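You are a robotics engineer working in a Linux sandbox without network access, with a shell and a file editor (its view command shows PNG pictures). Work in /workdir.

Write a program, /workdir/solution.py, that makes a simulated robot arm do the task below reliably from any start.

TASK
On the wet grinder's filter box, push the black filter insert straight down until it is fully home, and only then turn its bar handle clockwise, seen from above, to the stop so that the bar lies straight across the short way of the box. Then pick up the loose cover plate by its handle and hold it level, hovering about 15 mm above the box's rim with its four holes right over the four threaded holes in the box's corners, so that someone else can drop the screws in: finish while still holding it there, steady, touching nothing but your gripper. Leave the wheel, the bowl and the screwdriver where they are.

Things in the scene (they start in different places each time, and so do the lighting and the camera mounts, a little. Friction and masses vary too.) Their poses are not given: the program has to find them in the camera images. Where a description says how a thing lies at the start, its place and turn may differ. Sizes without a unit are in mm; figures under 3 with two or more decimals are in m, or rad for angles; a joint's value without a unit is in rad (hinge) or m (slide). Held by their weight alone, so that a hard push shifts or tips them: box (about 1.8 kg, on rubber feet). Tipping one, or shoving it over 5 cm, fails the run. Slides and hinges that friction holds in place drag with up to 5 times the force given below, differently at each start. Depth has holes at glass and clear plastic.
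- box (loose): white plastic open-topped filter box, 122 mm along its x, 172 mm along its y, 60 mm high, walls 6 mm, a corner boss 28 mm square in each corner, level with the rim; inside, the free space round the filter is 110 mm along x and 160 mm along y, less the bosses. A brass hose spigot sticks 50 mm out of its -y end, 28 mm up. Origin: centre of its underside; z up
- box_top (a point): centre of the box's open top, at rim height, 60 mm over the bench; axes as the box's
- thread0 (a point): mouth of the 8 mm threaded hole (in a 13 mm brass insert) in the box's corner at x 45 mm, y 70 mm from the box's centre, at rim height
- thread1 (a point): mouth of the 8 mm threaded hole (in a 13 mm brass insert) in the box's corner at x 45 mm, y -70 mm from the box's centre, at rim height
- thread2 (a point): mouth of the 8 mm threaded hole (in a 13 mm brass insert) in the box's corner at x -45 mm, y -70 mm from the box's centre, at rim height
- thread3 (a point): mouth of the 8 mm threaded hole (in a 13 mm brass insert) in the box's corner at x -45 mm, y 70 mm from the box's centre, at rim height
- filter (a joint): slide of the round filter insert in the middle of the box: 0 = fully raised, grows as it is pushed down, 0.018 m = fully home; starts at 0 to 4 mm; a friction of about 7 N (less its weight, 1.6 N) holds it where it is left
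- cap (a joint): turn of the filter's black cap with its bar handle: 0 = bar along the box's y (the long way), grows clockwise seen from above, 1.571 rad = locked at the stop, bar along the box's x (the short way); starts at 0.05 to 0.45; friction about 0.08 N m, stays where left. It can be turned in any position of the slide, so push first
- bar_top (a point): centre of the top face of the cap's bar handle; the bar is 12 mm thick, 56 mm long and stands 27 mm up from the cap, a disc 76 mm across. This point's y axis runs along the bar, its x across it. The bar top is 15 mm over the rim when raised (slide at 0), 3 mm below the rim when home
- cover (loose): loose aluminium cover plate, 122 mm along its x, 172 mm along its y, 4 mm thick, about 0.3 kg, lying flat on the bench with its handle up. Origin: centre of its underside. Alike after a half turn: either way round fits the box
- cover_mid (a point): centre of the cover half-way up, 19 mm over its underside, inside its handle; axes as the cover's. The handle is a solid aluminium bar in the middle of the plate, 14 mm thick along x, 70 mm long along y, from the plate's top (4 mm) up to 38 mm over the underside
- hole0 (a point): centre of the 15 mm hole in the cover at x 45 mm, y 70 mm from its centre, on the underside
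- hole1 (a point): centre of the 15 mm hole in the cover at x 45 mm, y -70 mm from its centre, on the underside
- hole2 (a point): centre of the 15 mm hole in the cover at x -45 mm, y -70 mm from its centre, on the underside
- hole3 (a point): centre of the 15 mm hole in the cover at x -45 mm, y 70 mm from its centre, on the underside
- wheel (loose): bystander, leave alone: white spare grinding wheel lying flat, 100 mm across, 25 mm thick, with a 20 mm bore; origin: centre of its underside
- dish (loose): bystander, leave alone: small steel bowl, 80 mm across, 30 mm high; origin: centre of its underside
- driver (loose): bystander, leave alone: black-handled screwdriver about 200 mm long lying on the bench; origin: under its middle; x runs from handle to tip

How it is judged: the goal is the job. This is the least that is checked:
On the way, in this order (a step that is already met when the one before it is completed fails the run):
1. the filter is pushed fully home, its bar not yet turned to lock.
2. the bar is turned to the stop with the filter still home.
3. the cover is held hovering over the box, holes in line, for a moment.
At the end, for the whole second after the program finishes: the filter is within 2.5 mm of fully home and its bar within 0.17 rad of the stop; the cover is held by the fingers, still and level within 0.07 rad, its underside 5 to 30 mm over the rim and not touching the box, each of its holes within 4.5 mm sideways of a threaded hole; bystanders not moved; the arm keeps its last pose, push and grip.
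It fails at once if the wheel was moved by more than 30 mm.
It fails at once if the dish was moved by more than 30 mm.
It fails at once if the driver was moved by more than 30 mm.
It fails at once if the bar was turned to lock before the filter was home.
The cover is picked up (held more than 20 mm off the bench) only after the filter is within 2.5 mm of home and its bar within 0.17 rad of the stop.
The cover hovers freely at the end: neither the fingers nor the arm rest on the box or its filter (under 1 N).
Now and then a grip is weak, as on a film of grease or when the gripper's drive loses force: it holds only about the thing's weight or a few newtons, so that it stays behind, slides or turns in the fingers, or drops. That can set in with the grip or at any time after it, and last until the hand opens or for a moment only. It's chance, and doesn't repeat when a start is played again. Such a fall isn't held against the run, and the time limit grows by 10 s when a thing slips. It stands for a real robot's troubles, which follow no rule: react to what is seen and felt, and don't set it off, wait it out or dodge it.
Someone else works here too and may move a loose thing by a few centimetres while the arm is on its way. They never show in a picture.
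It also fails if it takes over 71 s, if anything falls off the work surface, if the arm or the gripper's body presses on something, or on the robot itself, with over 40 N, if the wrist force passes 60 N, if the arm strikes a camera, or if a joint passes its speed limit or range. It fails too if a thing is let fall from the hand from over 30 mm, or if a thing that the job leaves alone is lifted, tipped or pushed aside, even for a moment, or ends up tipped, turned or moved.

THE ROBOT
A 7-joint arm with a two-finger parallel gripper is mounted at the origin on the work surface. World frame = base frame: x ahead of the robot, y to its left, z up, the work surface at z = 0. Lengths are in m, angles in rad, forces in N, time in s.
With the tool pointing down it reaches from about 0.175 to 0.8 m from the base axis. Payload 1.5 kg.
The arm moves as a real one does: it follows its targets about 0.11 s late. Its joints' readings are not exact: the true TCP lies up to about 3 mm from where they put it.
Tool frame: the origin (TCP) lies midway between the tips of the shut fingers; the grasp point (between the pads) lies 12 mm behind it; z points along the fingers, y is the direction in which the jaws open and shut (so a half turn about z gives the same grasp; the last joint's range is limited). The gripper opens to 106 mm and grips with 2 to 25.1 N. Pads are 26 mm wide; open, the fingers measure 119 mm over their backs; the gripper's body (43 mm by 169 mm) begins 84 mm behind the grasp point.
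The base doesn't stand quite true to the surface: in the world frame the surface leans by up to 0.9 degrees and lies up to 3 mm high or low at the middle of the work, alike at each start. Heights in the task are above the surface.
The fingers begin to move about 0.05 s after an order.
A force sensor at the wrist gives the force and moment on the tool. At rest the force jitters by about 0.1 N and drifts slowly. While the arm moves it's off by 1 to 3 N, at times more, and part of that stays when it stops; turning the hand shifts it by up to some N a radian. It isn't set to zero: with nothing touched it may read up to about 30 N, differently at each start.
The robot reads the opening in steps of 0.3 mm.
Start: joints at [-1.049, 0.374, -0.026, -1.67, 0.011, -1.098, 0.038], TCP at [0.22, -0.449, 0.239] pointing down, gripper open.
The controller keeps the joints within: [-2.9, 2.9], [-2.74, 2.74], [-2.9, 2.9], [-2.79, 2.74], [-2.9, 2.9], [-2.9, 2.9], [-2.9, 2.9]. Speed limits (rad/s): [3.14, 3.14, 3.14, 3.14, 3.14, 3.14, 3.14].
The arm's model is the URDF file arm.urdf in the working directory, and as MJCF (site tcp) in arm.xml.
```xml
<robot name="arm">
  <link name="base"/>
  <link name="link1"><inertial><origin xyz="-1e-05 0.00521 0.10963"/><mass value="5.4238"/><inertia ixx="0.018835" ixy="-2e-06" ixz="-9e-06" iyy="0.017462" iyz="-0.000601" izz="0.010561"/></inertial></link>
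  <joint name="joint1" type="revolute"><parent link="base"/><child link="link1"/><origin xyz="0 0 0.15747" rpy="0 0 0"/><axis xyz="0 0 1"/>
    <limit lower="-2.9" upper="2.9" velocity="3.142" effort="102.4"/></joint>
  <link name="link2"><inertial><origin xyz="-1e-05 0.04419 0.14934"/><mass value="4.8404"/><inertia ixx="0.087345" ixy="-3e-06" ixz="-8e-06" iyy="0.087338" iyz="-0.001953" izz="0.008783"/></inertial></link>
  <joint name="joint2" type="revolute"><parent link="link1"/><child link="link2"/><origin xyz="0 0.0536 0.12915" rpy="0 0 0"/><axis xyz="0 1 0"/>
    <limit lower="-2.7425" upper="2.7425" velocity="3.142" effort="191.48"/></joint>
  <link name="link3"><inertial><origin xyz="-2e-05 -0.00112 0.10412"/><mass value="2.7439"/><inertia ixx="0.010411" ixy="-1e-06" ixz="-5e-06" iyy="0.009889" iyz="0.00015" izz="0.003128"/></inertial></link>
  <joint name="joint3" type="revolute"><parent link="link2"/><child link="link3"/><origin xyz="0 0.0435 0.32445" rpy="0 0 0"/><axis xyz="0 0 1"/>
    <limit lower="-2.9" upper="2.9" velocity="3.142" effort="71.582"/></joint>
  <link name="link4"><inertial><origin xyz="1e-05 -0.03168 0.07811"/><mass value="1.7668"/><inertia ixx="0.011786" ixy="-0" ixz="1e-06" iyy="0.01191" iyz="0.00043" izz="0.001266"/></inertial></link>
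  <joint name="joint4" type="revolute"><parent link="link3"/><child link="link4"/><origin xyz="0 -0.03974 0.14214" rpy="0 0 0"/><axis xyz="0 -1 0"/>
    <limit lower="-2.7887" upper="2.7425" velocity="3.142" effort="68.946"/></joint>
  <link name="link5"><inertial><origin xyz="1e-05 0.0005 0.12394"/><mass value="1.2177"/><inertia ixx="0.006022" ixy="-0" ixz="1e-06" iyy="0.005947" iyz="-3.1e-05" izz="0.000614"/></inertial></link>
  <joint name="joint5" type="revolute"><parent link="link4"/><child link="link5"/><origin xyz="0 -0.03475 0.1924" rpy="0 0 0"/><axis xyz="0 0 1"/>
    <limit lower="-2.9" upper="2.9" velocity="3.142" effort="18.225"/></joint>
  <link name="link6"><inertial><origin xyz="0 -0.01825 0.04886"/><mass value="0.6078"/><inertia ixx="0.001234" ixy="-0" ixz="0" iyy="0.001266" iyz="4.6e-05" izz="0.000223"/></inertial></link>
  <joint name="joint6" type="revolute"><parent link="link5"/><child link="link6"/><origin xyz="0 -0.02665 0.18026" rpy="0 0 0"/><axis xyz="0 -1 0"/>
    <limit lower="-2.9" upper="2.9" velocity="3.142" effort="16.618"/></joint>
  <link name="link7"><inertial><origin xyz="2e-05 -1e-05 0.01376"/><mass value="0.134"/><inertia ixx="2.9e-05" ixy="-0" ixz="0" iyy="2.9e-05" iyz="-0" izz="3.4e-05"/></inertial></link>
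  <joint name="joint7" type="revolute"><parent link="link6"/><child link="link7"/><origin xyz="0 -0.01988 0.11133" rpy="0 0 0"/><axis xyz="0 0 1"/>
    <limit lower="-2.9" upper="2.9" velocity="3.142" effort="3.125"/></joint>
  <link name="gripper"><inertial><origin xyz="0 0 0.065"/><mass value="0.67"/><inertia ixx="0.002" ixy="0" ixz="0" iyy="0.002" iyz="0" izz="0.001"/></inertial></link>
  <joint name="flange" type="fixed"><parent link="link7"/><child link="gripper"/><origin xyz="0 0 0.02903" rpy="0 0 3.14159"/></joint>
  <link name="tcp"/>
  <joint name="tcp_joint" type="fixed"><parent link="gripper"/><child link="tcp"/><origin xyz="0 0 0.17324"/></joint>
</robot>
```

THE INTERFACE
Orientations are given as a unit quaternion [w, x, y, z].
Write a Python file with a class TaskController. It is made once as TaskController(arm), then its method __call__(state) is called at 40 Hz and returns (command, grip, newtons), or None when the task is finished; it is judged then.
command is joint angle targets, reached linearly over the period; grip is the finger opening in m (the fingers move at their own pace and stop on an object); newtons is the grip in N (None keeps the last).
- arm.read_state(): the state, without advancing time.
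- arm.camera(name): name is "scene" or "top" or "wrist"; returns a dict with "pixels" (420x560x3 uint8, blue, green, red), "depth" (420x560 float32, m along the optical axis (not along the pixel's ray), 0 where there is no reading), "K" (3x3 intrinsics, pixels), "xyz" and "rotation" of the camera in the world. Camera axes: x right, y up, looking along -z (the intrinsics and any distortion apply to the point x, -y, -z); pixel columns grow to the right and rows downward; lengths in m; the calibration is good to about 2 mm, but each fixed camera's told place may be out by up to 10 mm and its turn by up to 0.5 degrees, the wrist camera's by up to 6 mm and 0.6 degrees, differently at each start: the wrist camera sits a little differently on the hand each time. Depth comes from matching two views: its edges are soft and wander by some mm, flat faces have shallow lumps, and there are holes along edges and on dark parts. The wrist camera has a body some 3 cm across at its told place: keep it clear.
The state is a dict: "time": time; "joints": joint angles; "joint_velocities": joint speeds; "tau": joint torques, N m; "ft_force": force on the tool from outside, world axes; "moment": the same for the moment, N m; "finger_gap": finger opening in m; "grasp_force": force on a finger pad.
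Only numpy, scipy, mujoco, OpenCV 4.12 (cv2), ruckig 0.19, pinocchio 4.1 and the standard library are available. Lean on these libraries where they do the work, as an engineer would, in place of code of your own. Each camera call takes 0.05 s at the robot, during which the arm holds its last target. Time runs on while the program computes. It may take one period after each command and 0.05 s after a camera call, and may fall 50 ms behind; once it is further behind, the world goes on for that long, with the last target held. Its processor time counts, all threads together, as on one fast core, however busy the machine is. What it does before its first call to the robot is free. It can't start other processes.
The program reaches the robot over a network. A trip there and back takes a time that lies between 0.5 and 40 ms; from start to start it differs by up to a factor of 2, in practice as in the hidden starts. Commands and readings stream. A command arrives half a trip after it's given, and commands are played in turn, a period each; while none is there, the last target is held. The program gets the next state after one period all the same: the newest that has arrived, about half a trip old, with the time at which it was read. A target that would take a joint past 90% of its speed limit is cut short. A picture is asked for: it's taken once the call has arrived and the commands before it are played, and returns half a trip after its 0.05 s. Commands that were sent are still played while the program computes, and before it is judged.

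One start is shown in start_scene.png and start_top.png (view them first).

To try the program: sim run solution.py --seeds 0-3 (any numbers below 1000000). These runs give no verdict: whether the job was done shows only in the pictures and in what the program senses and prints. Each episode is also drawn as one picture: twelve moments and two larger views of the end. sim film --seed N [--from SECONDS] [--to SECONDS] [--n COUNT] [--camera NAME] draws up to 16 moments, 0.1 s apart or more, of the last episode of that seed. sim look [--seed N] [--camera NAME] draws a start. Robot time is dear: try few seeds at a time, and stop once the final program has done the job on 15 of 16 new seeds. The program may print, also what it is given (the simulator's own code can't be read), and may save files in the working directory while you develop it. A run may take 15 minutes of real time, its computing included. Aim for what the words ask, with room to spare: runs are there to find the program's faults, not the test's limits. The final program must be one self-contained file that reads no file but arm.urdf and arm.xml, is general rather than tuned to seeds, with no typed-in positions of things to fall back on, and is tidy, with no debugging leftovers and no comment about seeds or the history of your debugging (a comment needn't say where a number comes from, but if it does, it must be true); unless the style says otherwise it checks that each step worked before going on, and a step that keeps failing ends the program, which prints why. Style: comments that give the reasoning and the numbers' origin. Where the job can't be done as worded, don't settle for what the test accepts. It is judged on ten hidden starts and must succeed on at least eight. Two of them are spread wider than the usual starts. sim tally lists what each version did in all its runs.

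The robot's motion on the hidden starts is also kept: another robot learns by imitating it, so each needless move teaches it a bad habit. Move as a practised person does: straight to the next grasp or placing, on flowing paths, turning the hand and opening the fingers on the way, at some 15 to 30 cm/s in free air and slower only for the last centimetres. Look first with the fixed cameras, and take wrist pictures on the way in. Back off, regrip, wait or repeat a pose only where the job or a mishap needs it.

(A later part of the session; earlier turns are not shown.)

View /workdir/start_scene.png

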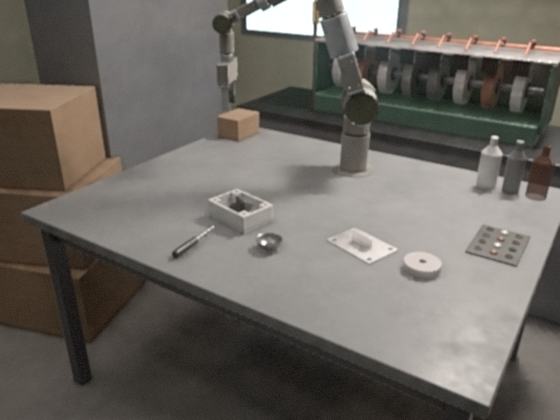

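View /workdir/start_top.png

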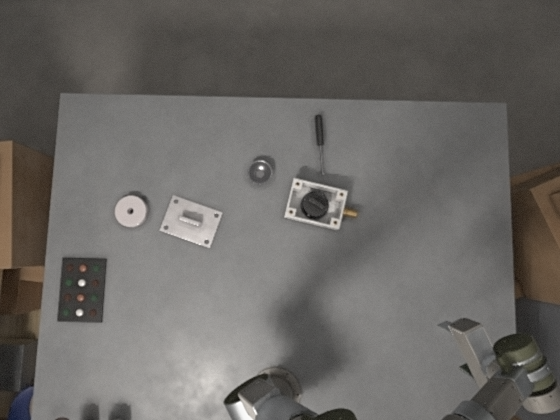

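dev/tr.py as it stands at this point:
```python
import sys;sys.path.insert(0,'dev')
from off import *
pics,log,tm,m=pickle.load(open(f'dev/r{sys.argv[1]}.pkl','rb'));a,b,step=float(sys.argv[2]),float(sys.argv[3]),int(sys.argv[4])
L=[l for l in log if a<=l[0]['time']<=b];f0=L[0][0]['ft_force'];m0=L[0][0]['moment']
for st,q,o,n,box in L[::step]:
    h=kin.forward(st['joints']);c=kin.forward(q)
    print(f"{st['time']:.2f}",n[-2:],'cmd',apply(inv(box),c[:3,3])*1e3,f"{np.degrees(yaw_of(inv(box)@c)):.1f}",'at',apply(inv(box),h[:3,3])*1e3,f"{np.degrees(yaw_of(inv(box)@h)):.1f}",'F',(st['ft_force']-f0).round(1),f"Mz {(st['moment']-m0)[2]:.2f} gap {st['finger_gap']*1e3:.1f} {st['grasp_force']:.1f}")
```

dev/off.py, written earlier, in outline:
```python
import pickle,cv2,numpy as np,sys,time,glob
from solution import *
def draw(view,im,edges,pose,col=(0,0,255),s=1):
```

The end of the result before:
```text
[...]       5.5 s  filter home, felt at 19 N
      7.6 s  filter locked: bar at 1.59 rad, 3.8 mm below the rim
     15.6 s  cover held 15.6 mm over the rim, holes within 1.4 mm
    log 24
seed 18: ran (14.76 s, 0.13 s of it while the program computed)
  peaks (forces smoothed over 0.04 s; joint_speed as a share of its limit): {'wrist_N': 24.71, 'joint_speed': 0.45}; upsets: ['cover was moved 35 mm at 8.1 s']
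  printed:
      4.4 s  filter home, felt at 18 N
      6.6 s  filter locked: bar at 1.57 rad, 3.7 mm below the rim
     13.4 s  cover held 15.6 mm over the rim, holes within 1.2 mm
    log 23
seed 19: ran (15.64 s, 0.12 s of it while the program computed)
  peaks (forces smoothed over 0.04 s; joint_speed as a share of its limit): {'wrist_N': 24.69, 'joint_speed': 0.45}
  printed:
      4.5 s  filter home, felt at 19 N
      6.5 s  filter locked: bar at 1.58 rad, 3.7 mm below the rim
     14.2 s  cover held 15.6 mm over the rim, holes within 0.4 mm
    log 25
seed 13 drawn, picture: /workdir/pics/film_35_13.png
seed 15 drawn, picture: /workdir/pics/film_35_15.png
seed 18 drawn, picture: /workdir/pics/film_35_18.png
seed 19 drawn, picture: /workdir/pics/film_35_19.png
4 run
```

```bash
cd /workdir; export OMP_NUM_THREADS=1; python3 dev/tr.py 24 3.9 8.1 3 | cut -c1-190; cat > dev/tw.py <<'E'
import sys;sys.path.insert(0,'dev')
from off import *
for n in sys.argv[1:]:
    pics,log,tm,m=pickle.load(open(f'dev/r{n}.pkl','rb'));W=[p for p in pics if p['name']=='wrist']
    print(n,'box shift at turn',show(inv(W[2]['box'])@W[3]['box']),'hover-vs-prior',np.linalg.norm(hole_misses(log[-1][4],facing(W[3]['box'],log[-1][4])),axis=1)*1e3)
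    p=W[-1];hand=told_pose(p)@inv(tm);print('   misses',(hole_misses(hand@p['held'],p['box']@planar(z=RIM+HOVER))*1e3).ravel())
E
python3 dev/tw.py 22 23 24 25;python3 dev/tr.py 22 12.3 13 1 | cut -c1-190
```

```text
3.91 ['lock_filter', 'until'] cmd [ 0.    0.   69.14] -110.6 at [ 0.35 -0.36 82.19] -109.8 F [0. 0. 0.] Mz 0.00 gap 34.1 0.0
3.98 ['lock_filter', 'until'] cmd [ 0.    0.   61.64] -110.6 at [-0.09 -0.64 76.62] -110.4 F [ 0.1 -0.6  0.4] Mz -0.01 gap 34.1 0.0
4.06 ['lock_filter', 'until'] cmd [ 0.    0.   54.19] -110.6 at [-0.04 -0.26 69.32] -110.5 F [-0.  -0.3 -0. ] Mz 0.02 gap 34.1 0.0
4.13 ['lock_filter', 'until'] cmd [ 0.    0.   47.84] -110.6 at [-0.06  0.03 61.67] -110.6 F [-0.4 -0.5 -0.1] Mz 0.01 gap 34.1 0.0
4.21 ['lock_filter', 'until'] cmd [ 0.    0.   44.49] -110.6 at [-0.14  0.12 54.29] -110.6 F [ 0.  -0.1 -0.4] Mz 0.01 gap 34.1 0.0
4.28 ['lock_filter', 'grip'] cmd [-0.   -0.   43.79] -110.6 at [ 0.16  0.38 47.92] -110.6 F [-0.2 -0.2 -0.5] Mz 0.01 gap 34.1 0.0
4.36 ['lock_filter', 'grip'] cmd [-0.   -0.   43.78] -110.6 at [ 0.38  0.54 44.36] -110.6 F [-0.1 -0.5 -0.6] Mz 0.02 gap 29.0 0.0
4.43 ['lock_filter', 'grip'] cmd [-0.    0.   43.78] -110.6 at [ 0.07  0.13 43.77] -110.6 F [-0.  -0.4 -0.1] Mz 0.00 gap 15.0 0.0
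4.51 ['lock_filter', 'push_home'] cmd [-0.   -0.   43.43] -110.6 at [-0.15  0.1  43.83] -110.7 F [-0.2 -0.2  0.3] Mz -0.03 gap 11.9 25.0
4.58 ['lock_filter', 'push_home'] cmd [ 0.    0.   41.45] -110.6 at [-0.14  0.09 43.84] -110.7 F [-0.1 -0.7 -0.4] Mz -0.04 gap 11.9 25.0
4.66 ['lock_filter', 'push_home'] cmd [ 0.    0.   38.83] -110.6 at [-0.16  0.09 43.81] -110.7 F [-0.8 -0.6  2.5] Mz -0.05 gap 11.9 25.0
4.73 ['lock_filter', 'push_home'] cmd [ 0.    0.   36.21] -110.6 at [-0.2   0.06 43.63] -110.7 F [-3.1 -1.1 10.7] Mz -0.06 gap 11.9 25.0
4.81 ['lock_filter', 'push_home'] cmd [ 0.    0.   33.58] -110.6 at [-0.19  0.04 41.55] -110.7 F [-3.1 -1.1 10.8] Mz -0.06 gap 11.9 25.0
4.88 ['lock_filter', 'push_home'] cmd [ 0.    0.   31.12] -110.6 at [-0.17  0.02 38.86] -110.7 F [-2.6 -1.2 11. ] Mz -0.05 gap 11.9 25.0
4.96 ['lock_filter', 'push_home'] cmd [-0.   -0.   30.01] -110.6 at [-0.16  0.01 36.24] -110.7 F [-2.8 -1.3 10.9] Mz -0.07 gap 11.9 25.0
5.03 ['lock_filter', 'push_home'] cmd [-0.   -0.   29.17] -110.6 at [-0.14 -0.01 33.81] -110.7 F [-2.7 -1.1 10.8] Mz -0.07 gap 11.9 25.0
5.11 ['lock_filter', 'push_home'] cmd [-0.   -0.   28.27] -110.6 at [-0.14 -0.02 32.38] -110.7 F [-2.9 -1.2 10.5] Mz -0.07 gap 11.9 25.0
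5.18 ['lock_filter', 'push_home'] cmd [-0.   -0.   27.37] -110.6 at [-0.13 -0.02 31.51] -110.7 F [-2.8 -1.1 10.4] Mz -0.06 gap 11.9 25.0
5.26 ['lock_filter', 'push_home'] cmd [-0.   -0.   26.47] -110.6 at [-0.13 -0.03 30.6 ] -110.7 F [-2.7 -1.2 10.4] Mz -0.06 gap 11.9 25.0
5.33 ['lock_filter', 'push_home'] cmd [-0.   -0.   25.57] -110.6 at [-0.12 -0.04 29.71] -110.7 F [-2.9 -1.  10.3] Mz -0.05 gap 11.9 25.0
5.41 ['lock_filter', 'push_home'] cmd [-0.   -0.   24.67] -110.6 at [-0.14 -0.05 29.52] -110.7 F [-4.  -1.2 14.8] Mz -0.06 gap 11.9 25.0
5.48 ['lock_filter', 'turn_to_stop'] cmd [-0.   0.  24.4] -110.6 at [-0.16 -0.06 29.46] -110.7 F [-5.3 -1.4 19.1] Mz -0.07 gap 11.9 25.0
5.56 ['lock_filter', 'turn_to_stop'] cmd [-0.    0.   24.59] -111.1 at [-0.18 -0.08 29.41] -110.7 F [-6.2 -1.7 22.7] Mz -0.05 gap 11.9 25.0
5.63 ['lock_filter', 'turn_to_stop'] cmd [-0.    0.   24.82] -112.5 at [-0.18 -0.08 29.4 ] -110.7 F [-6.3 -1.6 22.9] Mz -0.04 gap 11.9 25.0
5.71 ['lock_filter', 'turn_to_stop'] cmd [-0.    0.   25.05] -115.2 at [-0.18 -0.08 29.4 ] -110.9 F [-6.3 -2.  23.1] Mz 0.18 gap 11.9 25.0
5.78 ['lock_filter', 'turn_to_stop'] cmd [-0.    0.   25.27] -119.2 at [-0.19 -0.08 29.4 ] -112.1 F [-6.2 -2.1 22.9] Mz 0.38 gap 11.9 25.0
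5.86 ['lock_filter', 'turn_to_stop'] cmd [-0.    0.   25.49] -124.4 at [-0.23 -0.06 29.4 ] -114.8 F [-6.3 -2.2 22.3] Mz 0.39 gap 11.9 25.0
5.93 ['lock_filter', 'turn_to_stop'] cmd [-0.   0.  25.7] -130.3 at [-0.27 -0.04 29.4 ] -118.7 F [-6.2 -2.1 22.3] Mz 0.36 gap 11.9 25.1
6.01 ['lock_filter', 'turn_to_stop'] cmd [-0.   0.  25.9] -136.3 at [-0.33 -0.   29.41] -123.7 F [-5.9 -1.5 22.1] Mz 0.38 gap 11.9 25.1
6.08 ['lock_filter', 'turn_to_stop'] cmd [-0.   0.  26.1] -142.3 at [-0.38  0.05 29.41] -129.3 F [-5.3 -1.7 21.9] Mz 0.35 gap 11.9 25.1
6.16 ['lock_filter', 'turn_to_stop'] cmd [-0.    0.   26.27] -148.3 at [-0.44  0.11 29.42] -135.2 F [-4.9 -2.1 21. ] Mz 0.34 gap 11.9 25.1
6.23 ['lock_filter', 'turn_to_stop'] cmd [-0.    0.   26.43] -154.3 at [-0.48  0.17 29.43] -141.2 F [-4.4 -2.1 20.3] Mz 0.35 gap 11.9 25.1
6.31 ['lock_filter', 'turn_to_stop'] cmd [-0.    0.   26.56] -160.3 at [-0.53  0.25 29.44] -147.2 F [-4.2 -2.  19.7] Mz 0.32 gap 11.9 25.1
6.38 ['lock_filter', 'turn_to_stop'] cmd [-0.    0.   26.66] -166.2 at [-0.56  0.32 29.45] -153.2 F [-4.4 -2.3 18.4] Mz 0.31 gap 11.9 25.1
6.46 ['lock_filter', 'turn_to_stop'] cmd [-0.    0.   26.74] -171.4 at [-0.59  0.4  29.45] -159.2 F [-3.5 -2.3 17.7] Mz 0.30 gap 11.9 25.1
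6.53 ['lock_filter', 'turn_to_stop'] cmd [-0.   0.  26.8] -175.4 at [-0.61  0.48 29.46] -165.0 F [-3.7 -1.7 17.2] Mz 0.29 gap 11.9 25.1
6.61 ['lock_filter', 'turn_to_stop'] cmd [-0.    0.   26.86] -178.1 at [-0.62  0.55 29.46] -170.0 F [-3.3 -1.7 17.2] Mz 0.27 gap 11.9 25.0
6.68 ['lock_filter', 'turn_to_stop'] cmd [-0.   0.  26.9] -179.5 at [-0.63  0.6  29.46] -174.0 F [-3.3 -2.1 17. ] Mz 0.23 gap 11.9 25.0
6.76 ['lock_filter', 'turn_to_stop'] cmd [-0.    0.   26.95] -180.0 at [-0.63  0.64 29.46] -176.8 F [-3.6 -2.  16.6] Mz 0.25 gap 11.9 25.0
6.83 ['lock_filter', 'turn_to_stop'] cmd [-0.    0.   26.98] 179.8 at [-0.63  0.66 29.47] -178.4 F [-3.3 -1.8 16.3] Mz 0.21 gap 11.9 25.0
6.91 ['lock_filter', 'turn_to_stop'] cmd [-0.    0.   27.01] 179.2 at [-0.63  0.67 29.47] -179.1 F [-3.  -1.9 16.5] Mz 0.22 gap 11.9 25.0
6.98 ['lock_filter', 'turn_to_stop'] cmd [-0.    0.   27.04] 178.5 at [-0.62  0.68 29.47] -179.6 F [-3.1 -1.9 16.3] Mz 0.21 gap 11.9 25.0
7.06 ['lock_filter', 'turn_to_stop'] cmd [-0.    0.   27.07] 177.9 at [-0.62  0.69 29.47] 179.8 F [-3.2 -2.  16.1] Mz 0.20 gap 11.9 25.0
7.13 ['release_bar', 'until'] cmd [-0.    0.   27.09] 177.4 at [-0.64  0.7  29.47] 179.4 F [-3.  -1.9 15.9] Mz 0.34 gap 11.9 25.1
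7.21 ['release_bar', 'until'] cmd [-0.08  0.09 27.5 ] 177.7 at [-0.66  0.73 29.47] 179.0 F [-2.9 -2.1 15.8] Mz 0.45 gap 11.9 25.1
7.28 ['release_bar', 'until'] cmd [-0.32  0.35 28.77] 178.4 at [-0.66  0.74 29.47] 178.8 F [-2.8 -2.  15.2] Mz 0.48 gap 11.9 25.2
7.36 ['release_bar', 'until'] cmd [-0.56  0.61 30.04] 179.1 at [-0.65  0.75 29.5 ] 178.9 F [-2.  -1.6 12.1] Mz 0.44 gap 11.9 25.2
7.43 ['release_bar', 'let_go'] cmd [-0.63  0.7  30.46] 179.4 at [-0.6   0.74 29.57] 179.2 F [-0.5 -0.9  6.4] Mz 0.31 gap 11.9 25.1
7.51 ['release_bar', 'let_go'] cmd [-0.64  0.7  30.47] 179.4 at [-0.75  0.61 29.53] 179.0 F [ 1.   1.6 -0.5] Mz -0.16 gap 13.5 0.0
7.67 ['rise', 'until'] cmd [-0.91 -0.99 30.57] 179.3 at [-0.45 -1.19 29.68] 179.3 F [ 0.9  0.8 -0. ] Mz -0.15 gap 32.5 0.0
7.74 ['rise', 'until'] cmd [-0.89 -0.99 32.1 ] 179.3 at [-0.49 -0.8  29.83] 179.4 F [ 0.6  0.5 -0.2] Mz -0.14 gap 33.8 0.0
7.82 ['rise', 'until'] cmd [-0.85 -1.01 37.08] 179.3 at [-0.51 -0.81 30.17] 179.4 F [ 0.9  0.8 -0.3] Mz -0.15 gap 34.1 0.0
7.89 ['rise', 'until'] cmd [-0.78 -1.02 46.48] 179.3 at [-0.06 -0.15 31.61] 179.4 F [ 1.1  0.4 -0.5] Mz -0.16 gap 34.1 0.0
7.97 ['rise', 'until'] cmd [-0.68 -1.05 59.23] 179.3 at [ 0.4   0.6  36.31] 179.4 F [ 0.4  0.7 -1.3] Mz -0.16 gap 34.1 0.0
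8.04 ['rise', 'until'] cmd [-0.57 -1.08 73.27] 179.3 at [ 0.04  0.16 45.88] 179.4 F [ 0.8  0.8 -0.5] Mz -0.15 gap 34.1 0.0
22 box shift at turn [ 0.11 -0.    0.   -0.01 -0.    0.  ] hover-vs-prior [0.89 0.89 0.89 0.89]
   misses [-0.49 -0.27  0.26 -0.42 -0.27  0.33 -0.42 -0.32  0.42 -0.49 -0.32  0.35]
23 box shift at turn [-0.03  0.66  0.    0.02 -0.   -0.  ] hover-vs-prior [0.74 0.4  0.   0.62]
   misses [-0.58 -0.16  0.48 -0.49 -0.16  0.46 -0.49 -0.22  0.57 -0.58 -0.22  0.58]
24 box shift at turn [0.27 1.69 0.   0.03 0.   0.  ] hover-vs-prior [0.46 0.57 0.89 0.83]
   misses [0.83 0.11 0.86 0.81 0.11 0.77 0.81 0.13 0.64 0.83 0.13 0.73]
25 box shift at turn [ 0.36  1.07  0.   -0.17  0.   -0.  ] hover-vs-prior [0.4 0.4 0.4 0.4]
   misses [-0.47 -0.1   0.47 -0.46 -0.1   0.5  -0.46 -0.1   0.59 -0.47 -0.1   0.56]
12.30 ['carry_cover', 'until'] cmd [ -2.13 -14.1  100.23] 90.1 at [ -8.71 -48.15 101.96] 90.5 F [0. 0. 0.] Mz 0.00 gap 14.0 25.0
12.32 ['carry_cover', 'until'] cmd [ -1.57 -10.66  99.78] 90.1 at [ -7.74 -42.09 102.03] 90.4 F [-0.3  0.3 -0.4] Mz 0.01 gap 14.0 25.0
12.35 ['carry_cover', 'until'] cmd [-1.09 -7.71 99.01] 90.1 at [ -6.8  -36.18 102.1 ] 90.3 F [-0.2  0.2 -1. ] Mz -0.00 gap 14.0 25.0
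12.38 ['carry_cover', 'until'] cmd [-0.68 -5.25 97.95] 90.0 at [ -5.88 -30.47 102.16] 90.2 F [-0.4 -0.7 -0.7] Mz 0.01 gap 14.0 25.0
12.40 ['carry_cover', 'until'] cmd [-0.35 -3.29 96.67] 90.0 at [ -5.01 -25.08 102.21] 90.1 F [-0.3 -0.4 -0.1] Mz 0.01 gap 14.0 25.0
12.43 ['carry_cover', 'until'] cmd [-0.09 -1.82 95.24] 90.0 at [ -4.24 -20.09 102.2 ] 90.1 F [-0.4 -0.2 -0.4] Mz 0.00 gap 14.0 25.0
12.45 ['carry_cover', 'until'] cmd [ 0.1  -0.78 93.76] 90.0 at [ -3.57 -15.56 102.1 ] 90.0 F [-0.4 -0.5 -0.3] Mz 0.02 gap 14.0 25.0
12.47 ['carry_cover', 'until'] cmd [ 0.23 -0.11 92.26] 89.9 at [ -3.02 -11.57 101.83] 89.9 F [ 0.1 -0.3  0.2] Mz 0.01 gap 14.0 25.0
12.50 ['carry_cover', 'until'] cmd [ 0.32  0.28 90.77] 89.9 at [ -2.59  -8.13 101.33] 89.9 F [ 0.3 -0.8  0.1] Mz -0.01 gap 14.0 25.0
12.53 ['carry_cover', 'until'] cmd [ 0.37  0.47 89.34] 89.9 at [ -2.25  -5.32 100.59] 89.8 F [ 0.2 -1.   0. ] Mz 0.01 gap 14.0 25.0
12.55 ['carry_cover', 'until'] cmd [ 0.4   0.52 88.05] 89.9 at [-1.91 -3.08 99.68] 89.8 F [-0.2 -0.6 -0.1] Mz -0.00 gap 14.0 25.0
12.57 ['carry_cover', 'until'] cmd [ 0.42  0.52 86.98] 89.9 at [-1.59 -1.35 98.57] 89.8 F [ 0.1 -0.8 -0. ] Mz 0.01 gap 14.0 25.0
12.60 ['carry_cover', 'until'] cmd [ 0.44  0.52 86.21] 89.9 at [-1.31 -0.15 97.2 ] 89.8 F [-0.2 -0.2 -0.3] Mz 0.01 gap 14.0 25.0
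12.62 ['carry_cover', 'until'] cmd [ 0.44  0.52 85.74] 89.9 at [-1.06  0.6  95.58] 89.8 F [-0.  -0.4 -0.2] Mz 0.02 gap 14.0 25.0
12.65 ['carry_cover', 'until'] cmd [ 0.45  0.52 85.5 ] 89.9 at [-0.75  1.   93.81] 89.8 F [ 0.3 -0.5 -0.5] Mz 0.00 gap 14.0 25.0
12.68 ['carry_cover', 'until'] cmd [ 0.45  0.52 85.42] 89.9 at [-0.39  1.07 92.04] 89.8 F [ 0.2 -0.2 -0.6] Mz 0.00 gap 14.0 25.0
12.70 ['carry_cover', 'until'] cmd [ 0.45  0.52 85.4 ] 89.9 at [-0.02  0.91 90.37] 89.8 F [ 0.1 -0.2 -0.9] Mz 0.00 gap 14.0 25.0
12.72 ['line_up', 'wait'] cmd [ 0.45  0.52 85.4 ] 89.9 at [ 0.29  0.58 88.88] 89.8 F [-0.2  0.5 -1. ] Mz 0.01 gap 14.0 25.0
12.75 ['line_up', 'wait'] cmd [ 0.45  0.52 85.4 ] 89.9 at [ 0.52  0.2  87.65] 89.9 F [-0.2  0.9 -1.4] Mz 0.02 gap 14.0 25.0
12.78 ['line_up', 'wait'] cmd [ 0.45  0.52 85.4 ] 89.9 at [ 0.64 -0.04 86.73] 89.9 F [ 0.1  0.9 -1.2] Mz 0.01 gap 14.0 25.0
12.80 ['line_up', 'wait'] cmd [ 0.45  0.52 85.4 ] 89.9 at [ 0.65 -0.08 86.13] 89.9 F [ 0.1  0.7 -1. ] Mz 0.02 gap 14.0 25.0
12.82 ['line_up', 'wait'] cmd [ 0.45  0.52 85.4 ] 89.9 at [ 0.59  0.07 85.81] 89.9 F [ 0.2  0.5 -0.8] Mz 0.00 gap 14.0 25.0
12.85 ['line_up', 'wait'] cmd [ 0.45  0.52 85.4 ] 89.9 at [ 0.47  0.34 85.7 ] 89.9 F [ 0.   0.2 -0.7] Mz 0.01 gap 14.0 25.0
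12.88 ['line_up', 'wait'] cmd [ 0.45  0.52 85.4 ] 89.9 at [ 0.33  0.53 85.71] 89.9 F [ 0.  -0.1 -0.5] Mz 0.01 gap 14.0 25.0
12.90 ['line_up', 'wait'] cmd [ 0.45  0.52 85.4 ] 89.9 at [ 0.18  0.57 85.75] 89.9 F [ 0.1 -0.1 -0.5] Mz 0.00 gap 14.0 25.0
12.93 ['run'] cmd [ 0.05 -0.28 85.4 ] 89.9 at [-0.34 -0.33 85.77] 89.9 F [ 0.1 -0.  -0.3] Mz 0.01 gap 14.0 25.0
```

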